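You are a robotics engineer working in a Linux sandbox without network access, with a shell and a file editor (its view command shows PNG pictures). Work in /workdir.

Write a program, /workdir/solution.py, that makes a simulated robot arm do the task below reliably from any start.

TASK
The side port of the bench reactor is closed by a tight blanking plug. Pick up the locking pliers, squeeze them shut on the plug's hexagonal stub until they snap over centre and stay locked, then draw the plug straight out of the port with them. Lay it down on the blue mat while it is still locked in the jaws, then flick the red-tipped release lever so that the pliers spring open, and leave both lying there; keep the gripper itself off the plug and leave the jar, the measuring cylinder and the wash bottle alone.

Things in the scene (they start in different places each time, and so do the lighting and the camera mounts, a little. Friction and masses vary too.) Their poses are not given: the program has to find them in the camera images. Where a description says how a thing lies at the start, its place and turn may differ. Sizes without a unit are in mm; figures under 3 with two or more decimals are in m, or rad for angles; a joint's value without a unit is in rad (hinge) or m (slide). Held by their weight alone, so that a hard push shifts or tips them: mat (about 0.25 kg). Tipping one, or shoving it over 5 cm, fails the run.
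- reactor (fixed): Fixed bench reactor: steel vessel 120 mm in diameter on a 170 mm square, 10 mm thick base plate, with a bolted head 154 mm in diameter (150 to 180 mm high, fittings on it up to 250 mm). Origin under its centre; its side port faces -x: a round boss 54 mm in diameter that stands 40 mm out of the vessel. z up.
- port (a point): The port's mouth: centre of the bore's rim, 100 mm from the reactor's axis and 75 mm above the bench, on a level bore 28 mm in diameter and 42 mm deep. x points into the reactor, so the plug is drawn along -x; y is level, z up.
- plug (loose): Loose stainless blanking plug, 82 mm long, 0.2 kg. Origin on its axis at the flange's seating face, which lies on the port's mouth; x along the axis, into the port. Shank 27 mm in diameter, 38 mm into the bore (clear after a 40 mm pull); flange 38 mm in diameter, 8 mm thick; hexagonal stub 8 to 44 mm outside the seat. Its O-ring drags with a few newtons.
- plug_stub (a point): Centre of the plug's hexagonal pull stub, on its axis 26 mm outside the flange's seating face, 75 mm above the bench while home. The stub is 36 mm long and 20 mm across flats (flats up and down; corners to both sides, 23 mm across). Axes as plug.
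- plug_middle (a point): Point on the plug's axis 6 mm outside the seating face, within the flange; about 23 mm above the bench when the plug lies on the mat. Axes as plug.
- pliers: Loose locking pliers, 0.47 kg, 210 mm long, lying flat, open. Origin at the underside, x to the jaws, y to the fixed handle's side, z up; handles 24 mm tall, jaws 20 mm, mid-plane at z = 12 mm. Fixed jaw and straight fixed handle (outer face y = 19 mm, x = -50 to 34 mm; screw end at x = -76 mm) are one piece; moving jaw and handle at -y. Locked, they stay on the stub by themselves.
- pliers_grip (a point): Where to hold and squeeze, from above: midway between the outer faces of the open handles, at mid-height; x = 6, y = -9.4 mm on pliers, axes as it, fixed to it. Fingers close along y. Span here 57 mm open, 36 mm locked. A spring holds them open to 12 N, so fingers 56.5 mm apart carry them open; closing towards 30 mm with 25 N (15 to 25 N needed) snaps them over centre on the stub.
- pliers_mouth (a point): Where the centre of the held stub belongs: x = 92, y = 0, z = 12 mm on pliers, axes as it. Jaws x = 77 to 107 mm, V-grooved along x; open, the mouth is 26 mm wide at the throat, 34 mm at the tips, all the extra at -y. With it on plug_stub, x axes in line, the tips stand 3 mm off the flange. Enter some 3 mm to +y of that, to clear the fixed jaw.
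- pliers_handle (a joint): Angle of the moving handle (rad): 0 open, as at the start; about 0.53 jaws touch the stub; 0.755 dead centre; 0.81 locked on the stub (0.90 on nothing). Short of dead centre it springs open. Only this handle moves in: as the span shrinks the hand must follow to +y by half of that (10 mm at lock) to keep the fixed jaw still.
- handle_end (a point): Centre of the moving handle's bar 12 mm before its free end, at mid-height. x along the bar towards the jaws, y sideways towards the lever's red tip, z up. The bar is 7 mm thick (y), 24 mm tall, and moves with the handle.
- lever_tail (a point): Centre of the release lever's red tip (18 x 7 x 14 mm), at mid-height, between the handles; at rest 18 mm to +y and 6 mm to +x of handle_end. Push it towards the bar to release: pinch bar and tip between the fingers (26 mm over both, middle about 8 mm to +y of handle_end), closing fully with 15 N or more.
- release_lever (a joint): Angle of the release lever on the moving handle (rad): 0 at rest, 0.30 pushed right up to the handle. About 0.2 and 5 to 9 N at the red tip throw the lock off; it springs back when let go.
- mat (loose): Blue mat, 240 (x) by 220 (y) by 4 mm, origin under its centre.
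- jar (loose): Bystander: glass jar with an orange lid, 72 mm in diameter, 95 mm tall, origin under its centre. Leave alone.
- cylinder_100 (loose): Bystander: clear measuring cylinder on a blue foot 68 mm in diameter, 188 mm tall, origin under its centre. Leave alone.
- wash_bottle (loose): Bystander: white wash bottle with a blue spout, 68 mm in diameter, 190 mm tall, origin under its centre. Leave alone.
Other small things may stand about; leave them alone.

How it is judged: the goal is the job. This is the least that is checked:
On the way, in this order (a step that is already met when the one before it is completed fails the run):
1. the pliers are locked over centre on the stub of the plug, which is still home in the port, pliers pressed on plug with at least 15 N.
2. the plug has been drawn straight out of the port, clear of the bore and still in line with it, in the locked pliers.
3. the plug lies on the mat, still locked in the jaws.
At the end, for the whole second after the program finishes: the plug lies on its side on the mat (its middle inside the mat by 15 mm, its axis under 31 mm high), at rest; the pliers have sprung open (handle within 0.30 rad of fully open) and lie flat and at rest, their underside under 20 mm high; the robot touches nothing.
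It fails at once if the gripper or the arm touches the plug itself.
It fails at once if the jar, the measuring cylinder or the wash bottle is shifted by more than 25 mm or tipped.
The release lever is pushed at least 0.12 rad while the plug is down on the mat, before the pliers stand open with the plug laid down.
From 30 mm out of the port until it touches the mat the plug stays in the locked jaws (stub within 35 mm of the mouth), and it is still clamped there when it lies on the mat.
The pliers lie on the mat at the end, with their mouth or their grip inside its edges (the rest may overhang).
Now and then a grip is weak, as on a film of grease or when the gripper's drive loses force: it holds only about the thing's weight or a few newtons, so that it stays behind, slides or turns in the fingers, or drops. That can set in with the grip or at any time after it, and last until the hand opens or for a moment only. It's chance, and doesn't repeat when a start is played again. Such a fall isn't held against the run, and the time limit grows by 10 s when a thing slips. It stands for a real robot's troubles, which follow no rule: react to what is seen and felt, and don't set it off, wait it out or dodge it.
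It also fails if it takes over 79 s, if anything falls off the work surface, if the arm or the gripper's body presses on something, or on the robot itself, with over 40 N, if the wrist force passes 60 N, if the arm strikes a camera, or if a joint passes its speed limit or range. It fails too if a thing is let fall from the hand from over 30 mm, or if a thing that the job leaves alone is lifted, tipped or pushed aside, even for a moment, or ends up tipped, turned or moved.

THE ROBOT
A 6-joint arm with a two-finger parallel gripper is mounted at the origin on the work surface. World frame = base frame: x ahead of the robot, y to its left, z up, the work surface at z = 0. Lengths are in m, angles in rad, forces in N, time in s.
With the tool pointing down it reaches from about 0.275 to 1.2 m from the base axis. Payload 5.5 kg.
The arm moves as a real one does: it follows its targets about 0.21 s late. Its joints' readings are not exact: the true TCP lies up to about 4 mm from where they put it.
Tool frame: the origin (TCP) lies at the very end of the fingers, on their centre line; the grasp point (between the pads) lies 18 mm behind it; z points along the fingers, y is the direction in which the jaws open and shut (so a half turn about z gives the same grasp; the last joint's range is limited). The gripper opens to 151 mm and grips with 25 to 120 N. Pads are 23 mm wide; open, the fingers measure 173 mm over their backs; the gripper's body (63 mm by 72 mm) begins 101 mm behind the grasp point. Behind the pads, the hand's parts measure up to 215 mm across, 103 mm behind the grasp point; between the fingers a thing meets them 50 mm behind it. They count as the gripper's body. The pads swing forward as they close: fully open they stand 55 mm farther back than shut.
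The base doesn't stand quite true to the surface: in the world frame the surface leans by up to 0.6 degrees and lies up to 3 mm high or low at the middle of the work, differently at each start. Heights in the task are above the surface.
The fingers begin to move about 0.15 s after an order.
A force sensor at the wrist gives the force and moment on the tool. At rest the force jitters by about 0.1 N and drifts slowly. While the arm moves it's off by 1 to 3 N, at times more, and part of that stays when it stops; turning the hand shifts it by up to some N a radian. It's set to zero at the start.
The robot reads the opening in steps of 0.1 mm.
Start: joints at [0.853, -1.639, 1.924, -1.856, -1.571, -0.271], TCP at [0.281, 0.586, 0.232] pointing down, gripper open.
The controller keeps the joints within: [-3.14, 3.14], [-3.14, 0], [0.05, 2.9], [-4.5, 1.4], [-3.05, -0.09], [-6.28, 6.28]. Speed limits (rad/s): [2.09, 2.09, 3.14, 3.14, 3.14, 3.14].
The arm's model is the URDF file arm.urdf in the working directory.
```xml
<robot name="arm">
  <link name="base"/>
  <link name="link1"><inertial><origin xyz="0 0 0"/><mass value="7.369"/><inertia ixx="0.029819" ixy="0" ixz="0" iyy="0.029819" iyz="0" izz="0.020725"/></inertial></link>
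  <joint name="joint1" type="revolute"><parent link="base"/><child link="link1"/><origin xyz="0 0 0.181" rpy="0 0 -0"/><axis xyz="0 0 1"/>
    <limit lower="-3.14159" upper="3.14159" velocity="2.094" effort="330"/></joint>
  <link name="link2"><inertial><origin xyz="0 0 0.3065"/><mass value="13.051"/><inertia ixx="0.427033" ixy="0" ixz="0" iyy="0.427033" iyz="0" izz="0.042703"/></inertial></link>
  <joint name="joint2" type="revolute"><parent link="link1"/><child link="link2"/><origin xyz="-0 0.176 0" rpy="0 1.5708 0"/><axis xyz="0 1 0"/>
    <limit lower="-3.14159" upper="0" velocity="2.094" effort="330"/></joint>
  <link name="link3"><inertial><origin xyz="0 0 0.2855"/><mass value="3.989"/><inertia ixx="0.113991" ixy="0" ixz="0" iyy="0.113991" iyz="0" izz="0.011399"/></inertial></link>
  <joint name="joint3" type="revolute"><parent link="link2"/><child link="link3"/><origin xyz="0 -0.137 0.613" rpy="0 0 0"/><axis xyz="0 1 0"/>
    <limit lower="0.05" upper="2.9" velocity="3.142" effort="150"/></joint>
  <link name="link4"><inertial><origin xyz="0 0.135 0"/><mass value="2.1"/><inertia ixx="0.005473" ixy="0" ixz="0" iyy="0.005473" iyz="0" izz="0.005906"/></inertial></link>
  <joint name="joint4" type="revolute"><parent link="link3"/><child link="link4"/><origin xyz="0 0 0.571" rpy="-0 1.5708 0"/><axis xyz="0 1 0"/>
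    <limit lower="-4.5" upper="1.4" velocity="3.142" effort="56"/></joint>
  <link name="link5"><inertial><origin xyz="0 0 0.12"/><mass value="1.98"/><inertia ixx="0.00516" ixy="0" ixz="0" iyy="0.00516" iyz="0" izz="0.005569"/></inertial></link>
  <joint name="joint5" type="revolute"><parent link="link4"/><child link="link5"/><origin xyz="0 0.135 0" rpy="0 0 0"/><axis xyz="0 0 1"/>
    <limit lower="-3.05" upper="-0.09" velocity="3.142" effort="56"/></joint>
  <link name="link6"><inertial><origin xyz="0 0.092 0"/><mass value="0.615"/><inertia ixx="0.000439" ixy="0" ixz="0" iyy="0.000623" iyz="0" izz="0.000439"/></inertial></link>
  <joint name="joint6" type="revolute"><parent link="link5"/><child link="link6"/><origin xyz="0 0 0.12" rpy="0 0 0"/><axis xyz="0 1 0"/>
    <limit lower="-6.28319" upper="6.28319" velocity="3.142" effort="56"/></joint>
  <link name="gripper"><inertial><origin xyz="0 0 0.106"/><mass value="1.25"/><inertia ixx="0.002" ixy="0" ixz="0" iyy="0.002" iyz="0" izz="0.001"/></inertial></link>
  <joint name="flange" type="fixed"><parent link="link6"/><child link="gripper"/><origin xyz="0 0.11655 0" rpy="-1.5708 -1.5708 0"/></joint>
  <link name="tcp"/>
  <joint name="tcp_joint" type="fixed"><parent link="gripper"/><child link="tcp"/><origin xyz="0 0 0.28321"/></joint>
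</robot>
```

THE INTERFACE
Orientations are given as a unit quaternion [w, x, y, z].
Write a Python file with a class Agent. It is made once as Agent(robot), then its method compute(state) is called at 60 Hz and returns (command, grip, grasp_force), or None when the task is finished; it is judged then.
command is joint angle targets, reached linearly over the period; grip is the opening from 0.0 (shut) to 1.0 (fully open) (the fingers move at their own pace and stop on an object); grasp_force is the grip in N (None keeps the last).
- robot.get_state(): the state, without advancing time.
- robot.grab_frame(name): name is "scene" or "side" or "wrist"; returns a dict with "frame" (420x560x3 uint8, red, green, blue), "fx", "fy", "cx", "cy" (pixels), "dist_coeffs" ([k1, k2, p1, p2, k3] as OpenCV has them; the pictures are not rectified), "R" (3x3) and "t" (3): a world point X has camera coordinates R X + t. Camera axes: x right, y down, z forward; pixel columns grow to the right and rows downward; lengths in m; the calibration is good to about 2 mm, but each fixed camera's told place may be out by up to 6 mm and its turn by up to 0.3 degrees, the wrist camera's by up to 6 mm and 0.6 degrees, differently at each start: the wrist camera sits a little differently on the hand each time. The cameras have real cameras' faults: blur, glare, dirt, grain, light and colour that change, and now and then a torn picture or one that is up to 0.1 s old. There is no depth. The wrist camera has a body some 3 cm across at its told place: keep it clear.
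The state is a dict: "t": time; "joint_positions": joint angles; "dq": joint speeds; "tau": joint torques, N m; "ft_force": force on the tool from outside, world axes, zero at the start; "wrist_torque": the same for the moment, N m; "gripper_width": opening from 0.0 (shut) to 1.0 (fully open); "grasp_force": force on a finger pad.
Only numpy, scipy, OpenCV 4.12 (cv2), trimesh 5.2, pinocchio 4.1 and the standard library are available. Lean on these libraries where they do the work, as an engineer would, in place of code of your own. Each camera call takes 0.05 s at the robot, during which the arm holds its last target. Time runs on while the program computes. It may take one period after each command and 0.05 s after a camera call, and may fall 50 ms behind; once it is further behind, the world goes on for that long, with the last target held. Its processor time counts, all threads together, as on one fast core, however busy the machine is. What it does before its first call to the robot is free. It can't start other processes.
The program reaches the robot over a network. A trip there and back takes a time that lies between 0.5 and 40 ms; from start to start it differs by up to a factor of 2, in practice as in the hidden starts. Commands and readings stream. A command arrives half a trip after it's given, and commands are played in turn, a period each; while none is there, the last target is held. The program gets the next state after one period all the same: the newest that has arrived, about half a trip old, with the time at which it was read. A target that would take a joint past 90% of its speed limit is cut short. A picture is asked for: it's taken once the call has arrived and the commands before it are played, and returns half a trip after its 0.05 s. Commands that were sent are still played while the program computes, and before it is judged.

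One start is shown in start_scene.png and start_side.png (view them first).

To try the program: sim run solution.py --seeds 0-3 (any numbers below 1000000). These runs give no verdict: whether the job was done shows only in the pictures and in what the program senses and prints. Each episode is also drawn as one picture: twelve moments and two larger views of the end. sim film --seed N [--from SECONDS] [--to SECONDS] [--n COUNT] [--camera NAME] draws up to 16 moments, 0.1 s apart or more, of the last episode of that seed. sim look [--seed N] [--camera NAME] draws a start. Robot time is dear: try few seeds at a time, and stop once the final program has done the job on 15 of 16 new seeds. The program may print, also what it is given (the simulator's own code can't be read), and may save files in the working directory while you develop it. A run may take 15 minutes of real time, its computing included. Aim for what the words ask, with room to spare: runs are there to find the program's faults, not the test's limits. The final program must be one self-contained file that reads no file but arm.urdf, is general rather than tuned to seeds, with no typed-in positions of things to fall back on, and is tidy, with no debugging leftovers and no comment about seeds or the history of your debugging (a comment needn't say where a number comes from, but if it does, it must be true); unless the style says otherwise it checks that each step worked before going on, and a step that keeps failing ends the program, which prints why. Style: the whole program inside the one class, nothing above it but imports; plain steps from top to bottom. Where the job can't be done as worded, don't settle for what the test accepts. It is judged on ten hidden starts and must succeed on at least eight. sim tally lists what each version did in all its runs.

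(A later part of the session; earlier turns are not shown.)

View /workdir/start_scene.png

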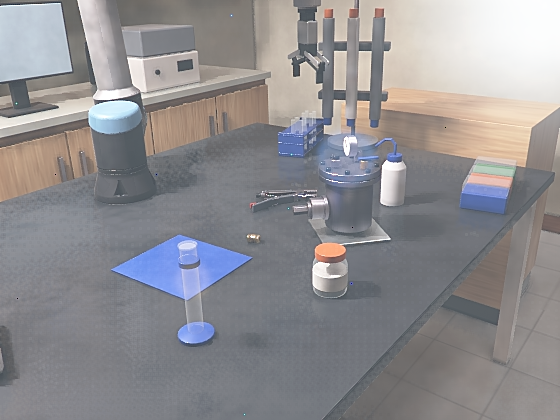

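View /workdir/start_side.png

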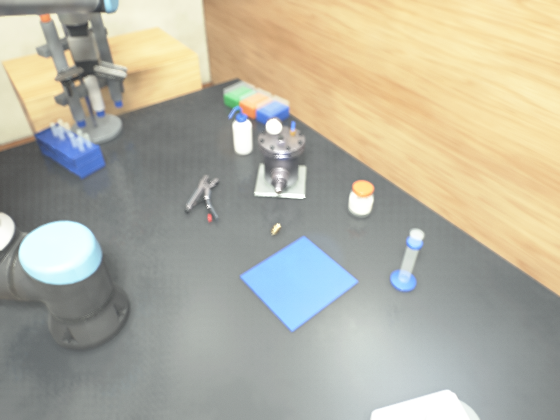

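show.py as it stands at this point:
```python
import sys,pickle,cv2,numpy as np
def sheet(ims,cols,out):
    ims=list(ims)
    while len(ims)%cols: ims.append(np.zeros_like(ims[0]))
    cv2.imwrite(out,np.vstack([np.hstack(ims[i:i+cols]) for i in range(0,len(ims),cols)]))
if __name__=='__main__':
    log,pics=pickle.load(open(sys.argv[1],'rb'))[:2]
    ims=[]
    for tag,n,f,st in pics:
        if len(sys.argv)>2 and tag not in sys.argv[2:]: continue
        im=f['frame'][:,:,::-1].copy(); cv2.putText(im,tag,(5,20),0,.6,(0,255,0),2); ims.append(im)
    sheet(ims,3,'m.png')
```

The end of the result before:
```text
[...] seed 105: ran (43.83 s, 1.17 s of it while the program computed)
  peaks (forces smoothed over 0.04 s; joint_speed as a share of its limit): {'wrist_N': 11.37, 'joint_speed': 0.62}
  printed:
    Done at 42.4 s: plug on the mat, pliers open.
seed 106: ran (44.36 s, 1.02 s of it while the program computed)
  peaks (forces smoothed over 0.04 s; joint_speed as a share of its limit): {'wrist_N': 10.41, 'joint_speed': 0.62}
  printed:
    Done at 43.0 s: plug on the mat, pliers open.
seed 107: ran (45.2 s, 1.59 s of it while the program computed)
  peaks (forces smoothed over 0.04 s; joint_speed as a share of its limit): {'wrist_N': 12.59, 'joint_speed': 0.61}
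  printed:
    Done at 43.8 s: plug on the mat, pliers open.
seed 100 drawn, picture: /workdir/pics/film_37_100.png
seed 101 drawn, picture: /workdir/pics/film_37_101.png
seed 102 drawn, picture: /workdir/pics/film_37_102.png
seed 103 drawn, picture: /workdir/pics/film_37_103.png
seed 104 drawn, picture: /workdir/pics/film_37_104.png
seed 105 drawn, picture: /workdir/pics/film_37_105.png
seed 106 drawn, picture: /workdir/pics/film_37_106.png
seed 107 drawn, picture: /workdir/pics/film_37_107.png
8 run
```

```bash
cd /workdir; sim run solution.py --seeds 108-115; python3 -c "
import cv2,glob,numpy as np
from show import sheet
ims=[]
for s in range(100,116):
    im=cv2.imread(sorted(glob.glob(f'pics/film_*_{s}.png'))[-1])[675:]; im=cv2.resize(im,None,fx=.53,fy=.53,interpolation=cv2.INTER_AREA); cv2.putText(im,str(s),(5,40),0,.7,(0,255,0),2); ims.append(im)
sheet(ims,3,'m.png')"
```

View /workdir/m.png

```text
seed 108: ran (44.08 s, 1.12 s of it while the program computed)
  peaks (forces smoothed over 0.04 s; joint_speed as a share of its limit): {'wrist_N': 10.75, 'joint_speed': 0.64}
  printed:
    Done at 42.7 s: plug on the mat, pliers open.
seed 109: ran (44.53 s, 1.44 s of it while the program computed)
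  peaks (forces smoothed over 0.04 s; joint_speed as a share of its limit): {'wrist_N': 12.59, 'joint_speed': 0.63}
  printed:
    Done at 43.1 s: plug on the mat, pliers open.
seed 110: ran (43.93 s, 1.04 s of it while the program computed)
  peaks (forces smoothed over 0.04 s; joint_speed as a share of its limit): {'wrist_N': 12.55, 'joint_speed': 0.62}
  printed:
    Done at 42.5 s: plug on the mat, pliers open.
seed 111: ran (44.12 s, 1.05 s of it while the program computed)
  peaks (forces smoothed over 0.04 s; joint_speed as a share of its limit): {'wrist_N': 11.03, 'joint_speed': 0.63}
  printed:
    Done at 42.7 s: plug on the mat, pliers open.
seed 112: ran (45.03 s, 1.2 s of it while the program computed)
  peaks (forces smoothed over 0.04 s; joint_speed as a share of its limit): {'wrist_N': 11.71, 'joint_speed': 0.65}
  printed:
    Done at 43.6 s: plug on the mat, pliers open.
seed 113: ran (44.41 s, 1.25 s of it while the program computed)
  peaks (forces smoothed over 0.04 s; joint_speed as a share of its limit): {'wrist_N': 11.91, 'joint_speed': 0.62}
  printed:
    Done at 43.0 s: plug on the mat, pliers open.
seed 114: ran (44.08 s, 1.46 s of it while the program computed)
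  peaks (forces smoothed over 0.04 s; joint_speed as a share of its limit): {'wrist_N': 13.62, 'joint_speed': 0.63}
  printed:
    Done at 42.7 s: plug on the mat, pliers open.
seed 115: ran (44.45 s, 1.18 s of it while the program computed)
  peaks (forces smoothed over 0.04 s; joint_speed as a share of its limit): {'wrist_N': 13.64, 'joint_speed': 0.62}
  printed:
    Done at 43.0 s: plug on the mat, pliers open.
seed 108 drawn, picture: /workdir/pics/film_45_108.png
seed 109 drawn, picture: /workdir/pics/film_45_109.png
seed 110 drawn, picture: /workdir/pics/film_45_110.png
seed 111 drawn, picture: /workdir/pics/film_45_111.png
seed 112 drawn, picture: /workdir/pics/film_45_112.png
seed 113 drawn, picture: /workdir/pics/film_45_113.png
seed 114 drawn, picture: /workdir/pics/film_45_114.png
seed 115 drawn, picture: /workdir/pics/film_45_115.png
8 run
```

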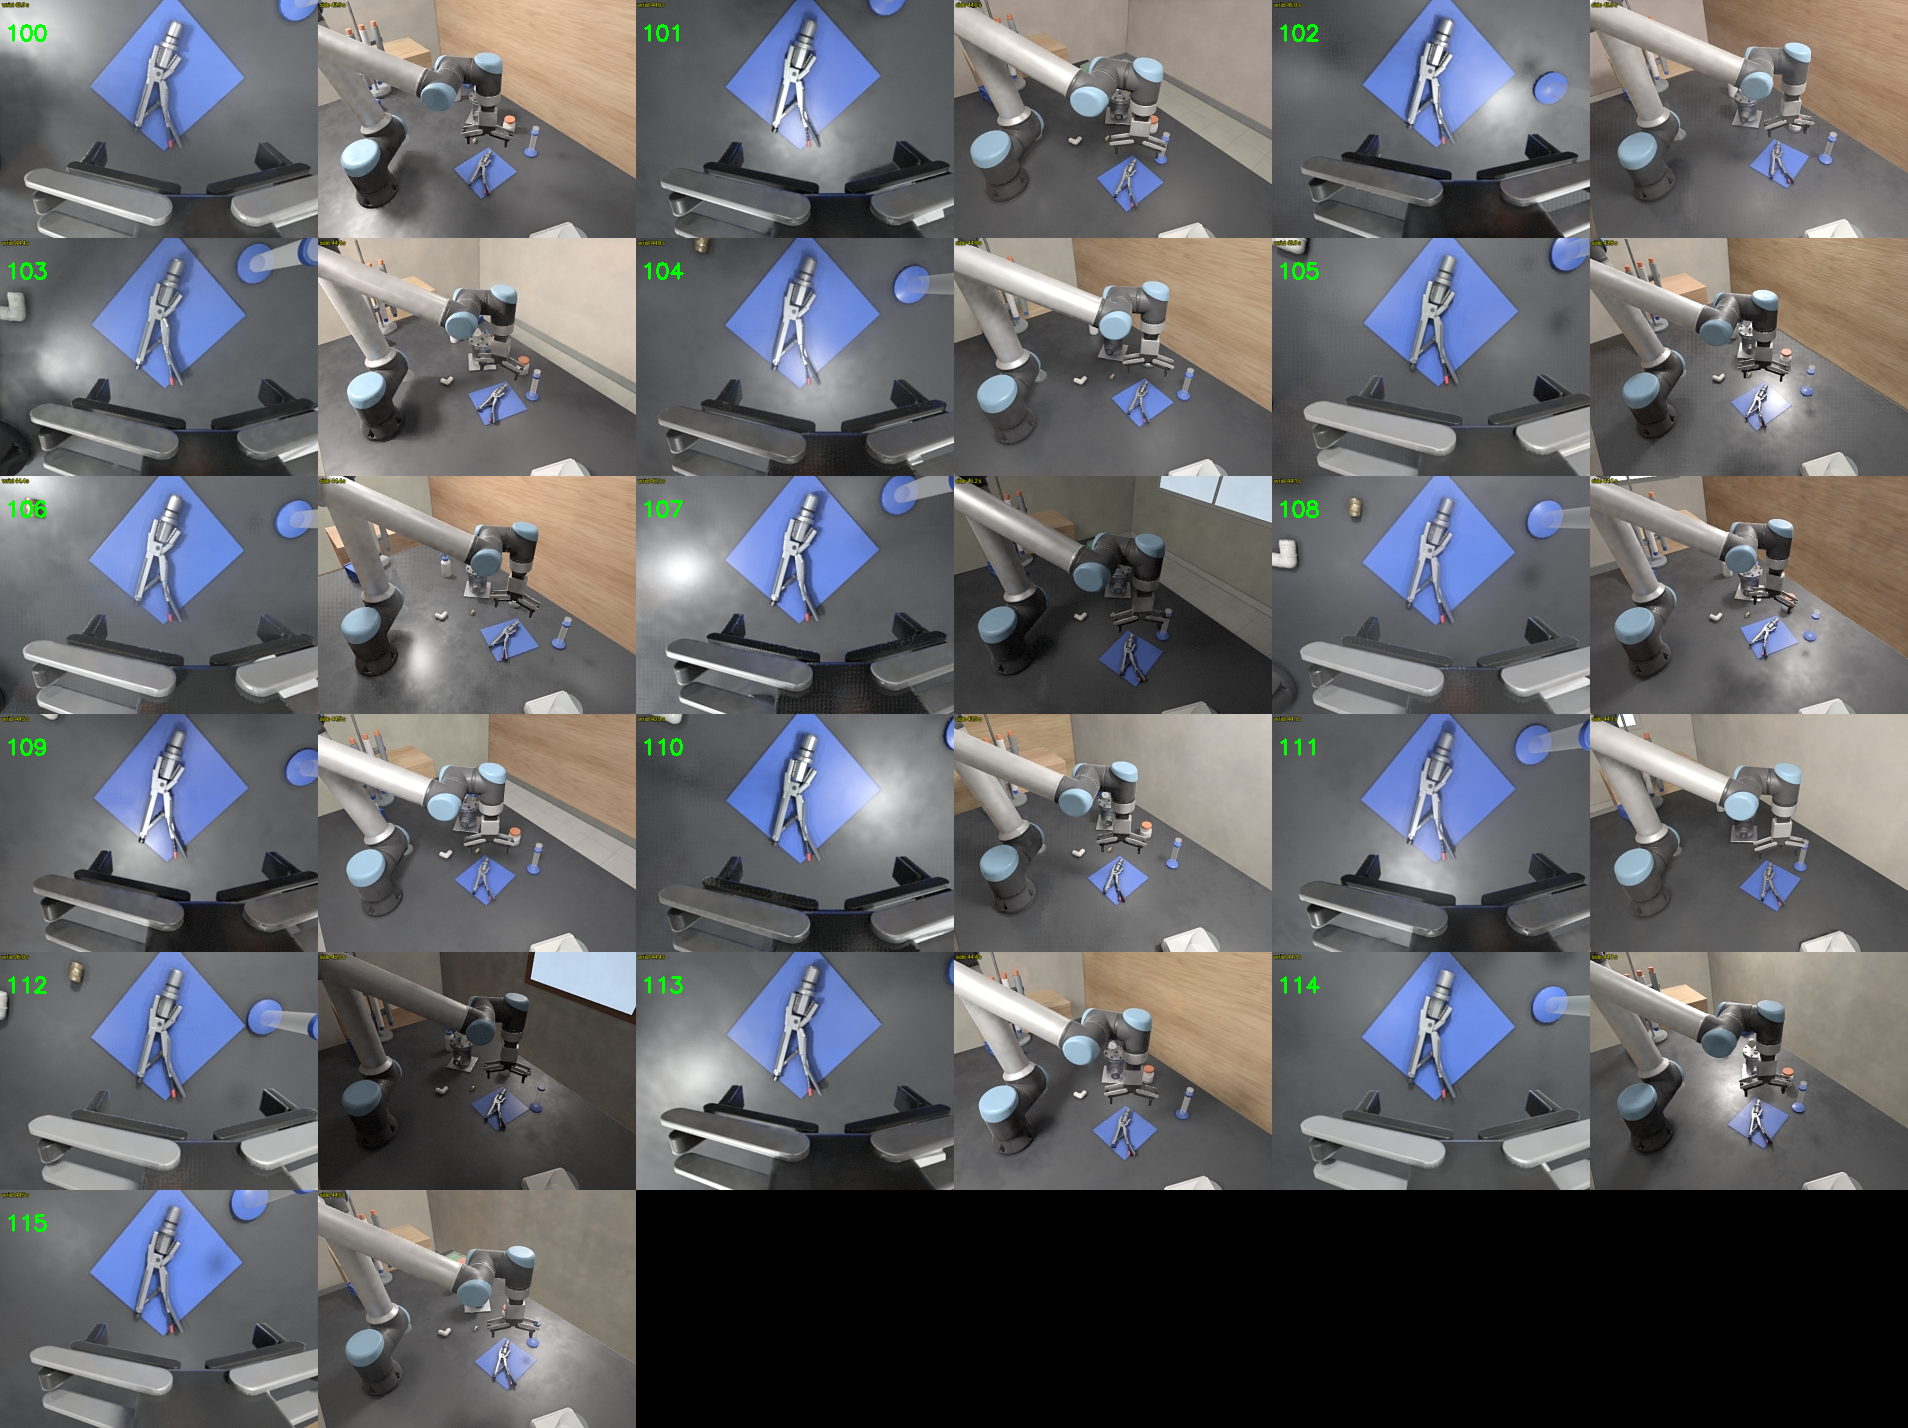

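```bash
cd /workdir; sim tally; mkdir -p dev_files; for f in *.py *.sh *.out m.png m0.png data; do [ "$f" != solution.py ] && mv "$f" dev_files/; done; rm -rf __pycache__; ls
```

```text
versions 1-8: 18 runs
version 9, f2.py: 1 runs, on seeds 12; peak wrist force 9 N, highest fall 13 mm, largest shift of a thing to be left alone 120 mm
version 10, f3.py: 1 runs, on seeds 13; peak wrist force 11 N, highest fall 1 mm, largest shift of a thing to be left alone 0 mm
version 11, f4.py: 1 runs, on seeds 14; peak wrist force 13 N, highest fall 41 mm, largest shift of a thing to be left alone 0 mm
version 12, f5.py: 1 runs, on seeds 15; peak wrist force 16 N, highest fall 29 mm, largest shift of a thing to be left alone 0 mm
version 13, f1.py: 1 runs, on seeds 11; peak wrist force 11 N, highest fall 27 mm, largest shift of a thing to be left alone 8 mm
version 14, dev.py: 1 runs, on seeds 0; peak wrist force 12 N, highest fall 0 mm, largest shift of a thing to be left alone 0 mm
version 15, f6.py: 1 runs, on seeds 16; peak wrist force 12 N, highest fall 8 mm, largest shift of a thing to be left alone 0 mm
version 16, f7.py: 1 runs, on seeds 17; peak wrist force 12 N, highest fall 0 mm, largest shift of a thing to be left alone 0 mm
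version 17, f7.py: 1 runs, on seeds 18; peak wrist force 10 N, highest fall 4 mm, largest shift of a thing to be left alone 16 mm
version 18, f8.py: 1 runs, on seeds 19; peak wrist force 12 N, highest fall 0 mm, largest shift of a thing to be left alone 0 mm
version 19, f7.py: 1 runs, on seeds 20; peak wrist force 14 N, highest fall 0 mm, largest shift of a thing to be left alone 0 mm
version 20, solution.py as it stands: 16 runs, on seeds 100-115; peak wrist force 14 N, highest fall 1 mm, largest shift of a thing to be left alone 0 mm
arm.urdf
dev_files
pics
solution.py
start_scene.png
start_side.png
```

```bash
cd /workdir; sim film --seed 12 --from 21 --to 33 --n 16 --camera side; sim film --seed 18 --from 24.4 --to 37.5 --n 16 --camera side; cd dev_files; python3 - <<'E'
import pickle,glob,cv2,numpy as np
from show import sheet
ims=[]
for k,t0,t1 in (('r_216255_9',19,35),('_691',20,39.5)):
    log,pics,notes=pickle.load(open(glob.glob(f'data/*{k}.pkl')[0],'rb'))
    sel=[p for p in pics if t0<p[3]['t']<t1][:6]
    for p in sel:
        im=p[2]['frame'][:,:,::-1].copy(); cv2.putText(im,p[0],(5,20),0,.6,(0,255,0),2); ims.append(im)
    while len(ims)%3: ims.append(0*ims[0])
sheet(ims,3,'m.png')
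E
```

View /workdir/dev_files/m.png

```text
picture: /workdir/pics/part_5_12.png
picture: /workdir/pics/part_6_18.png
```

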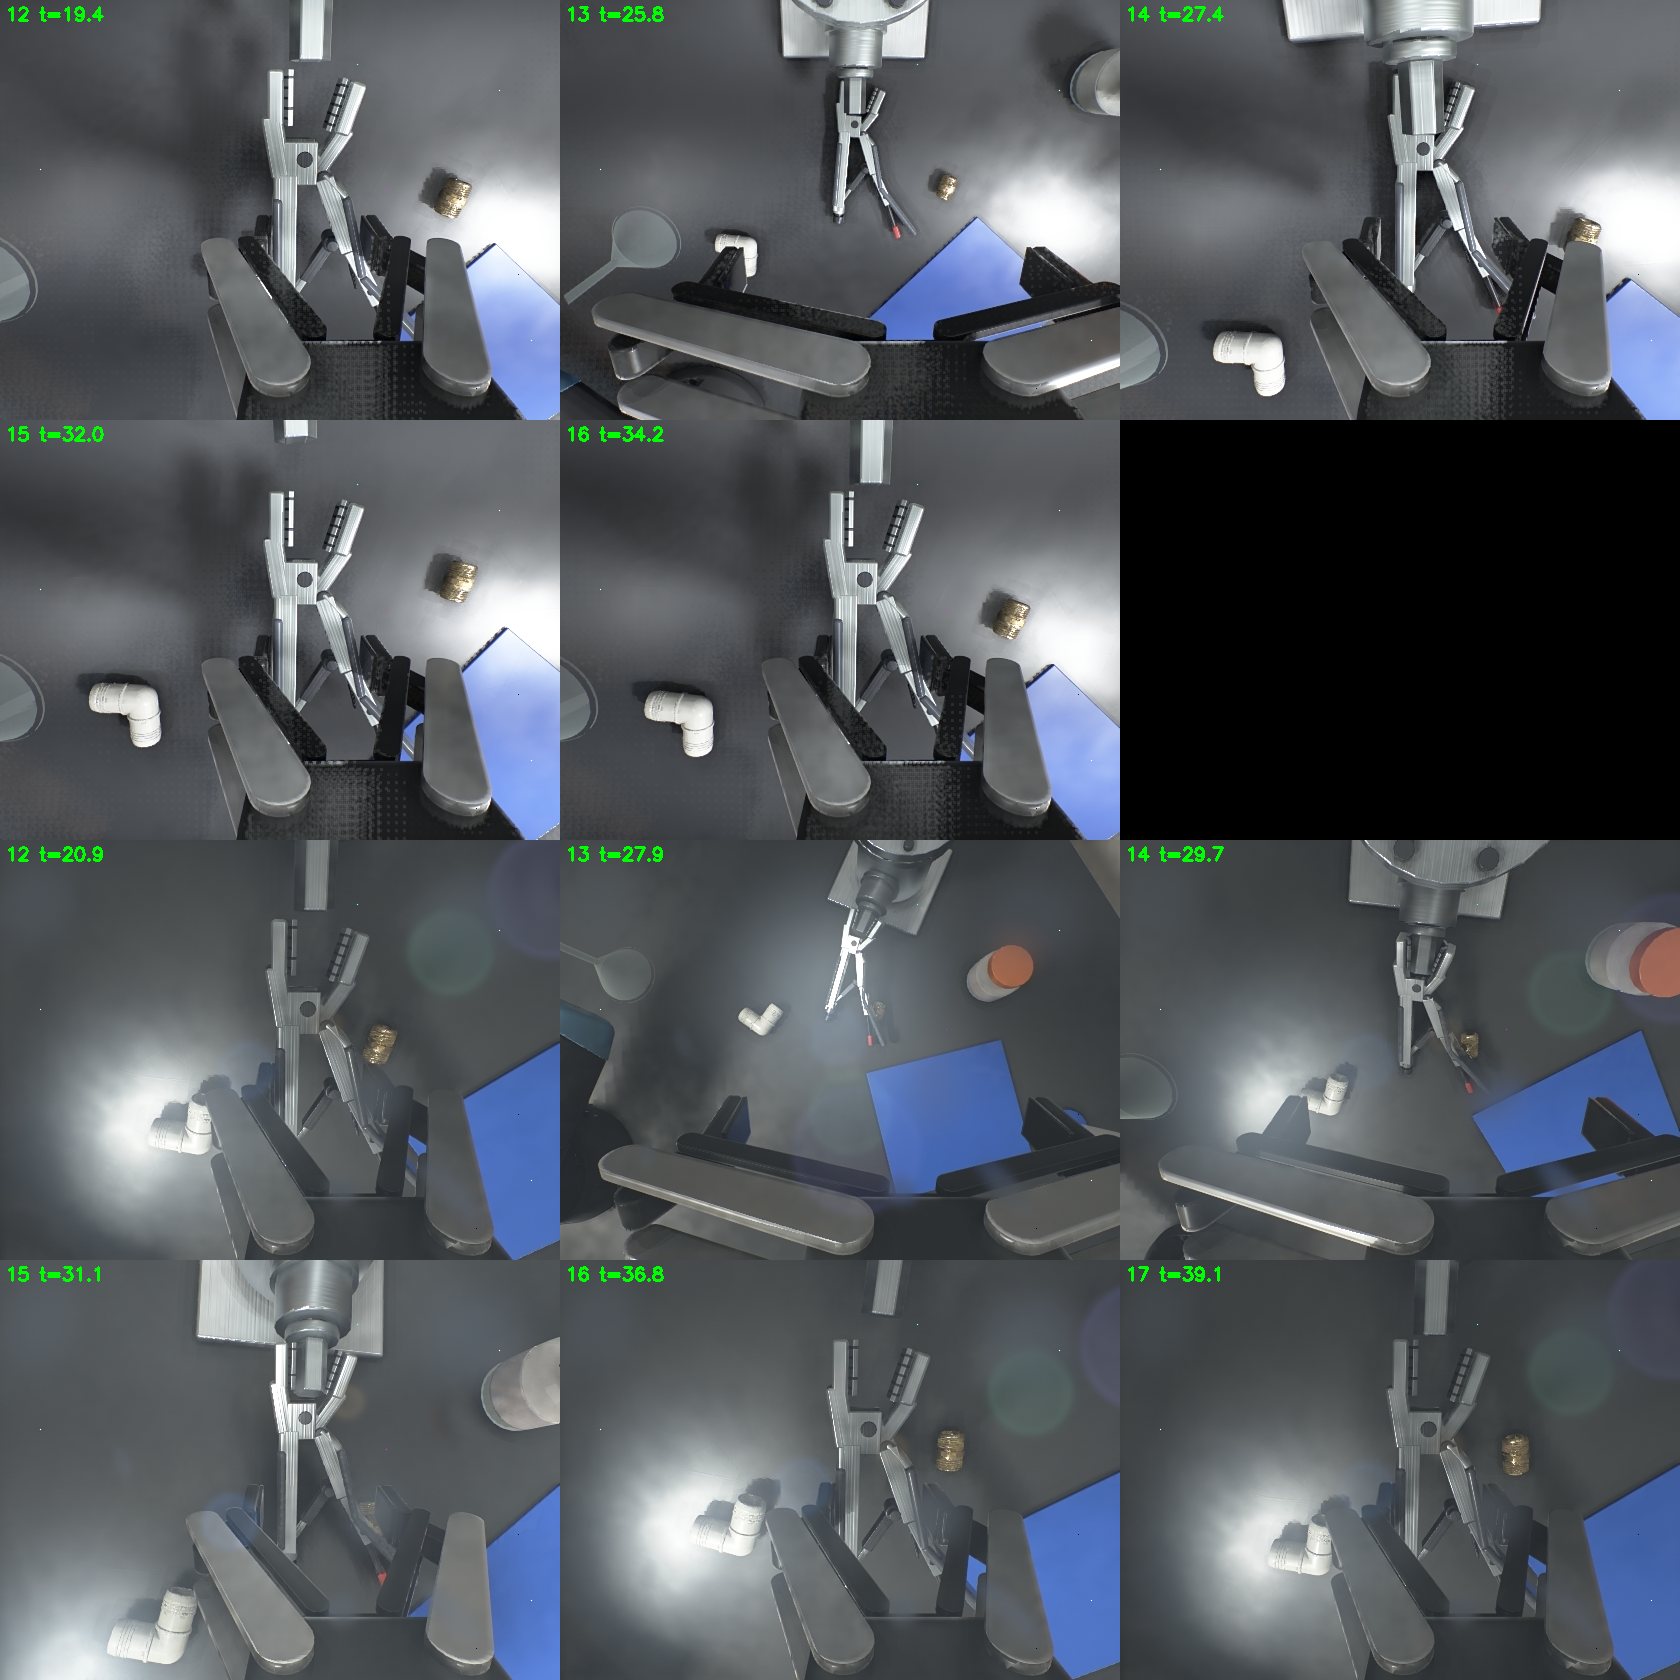

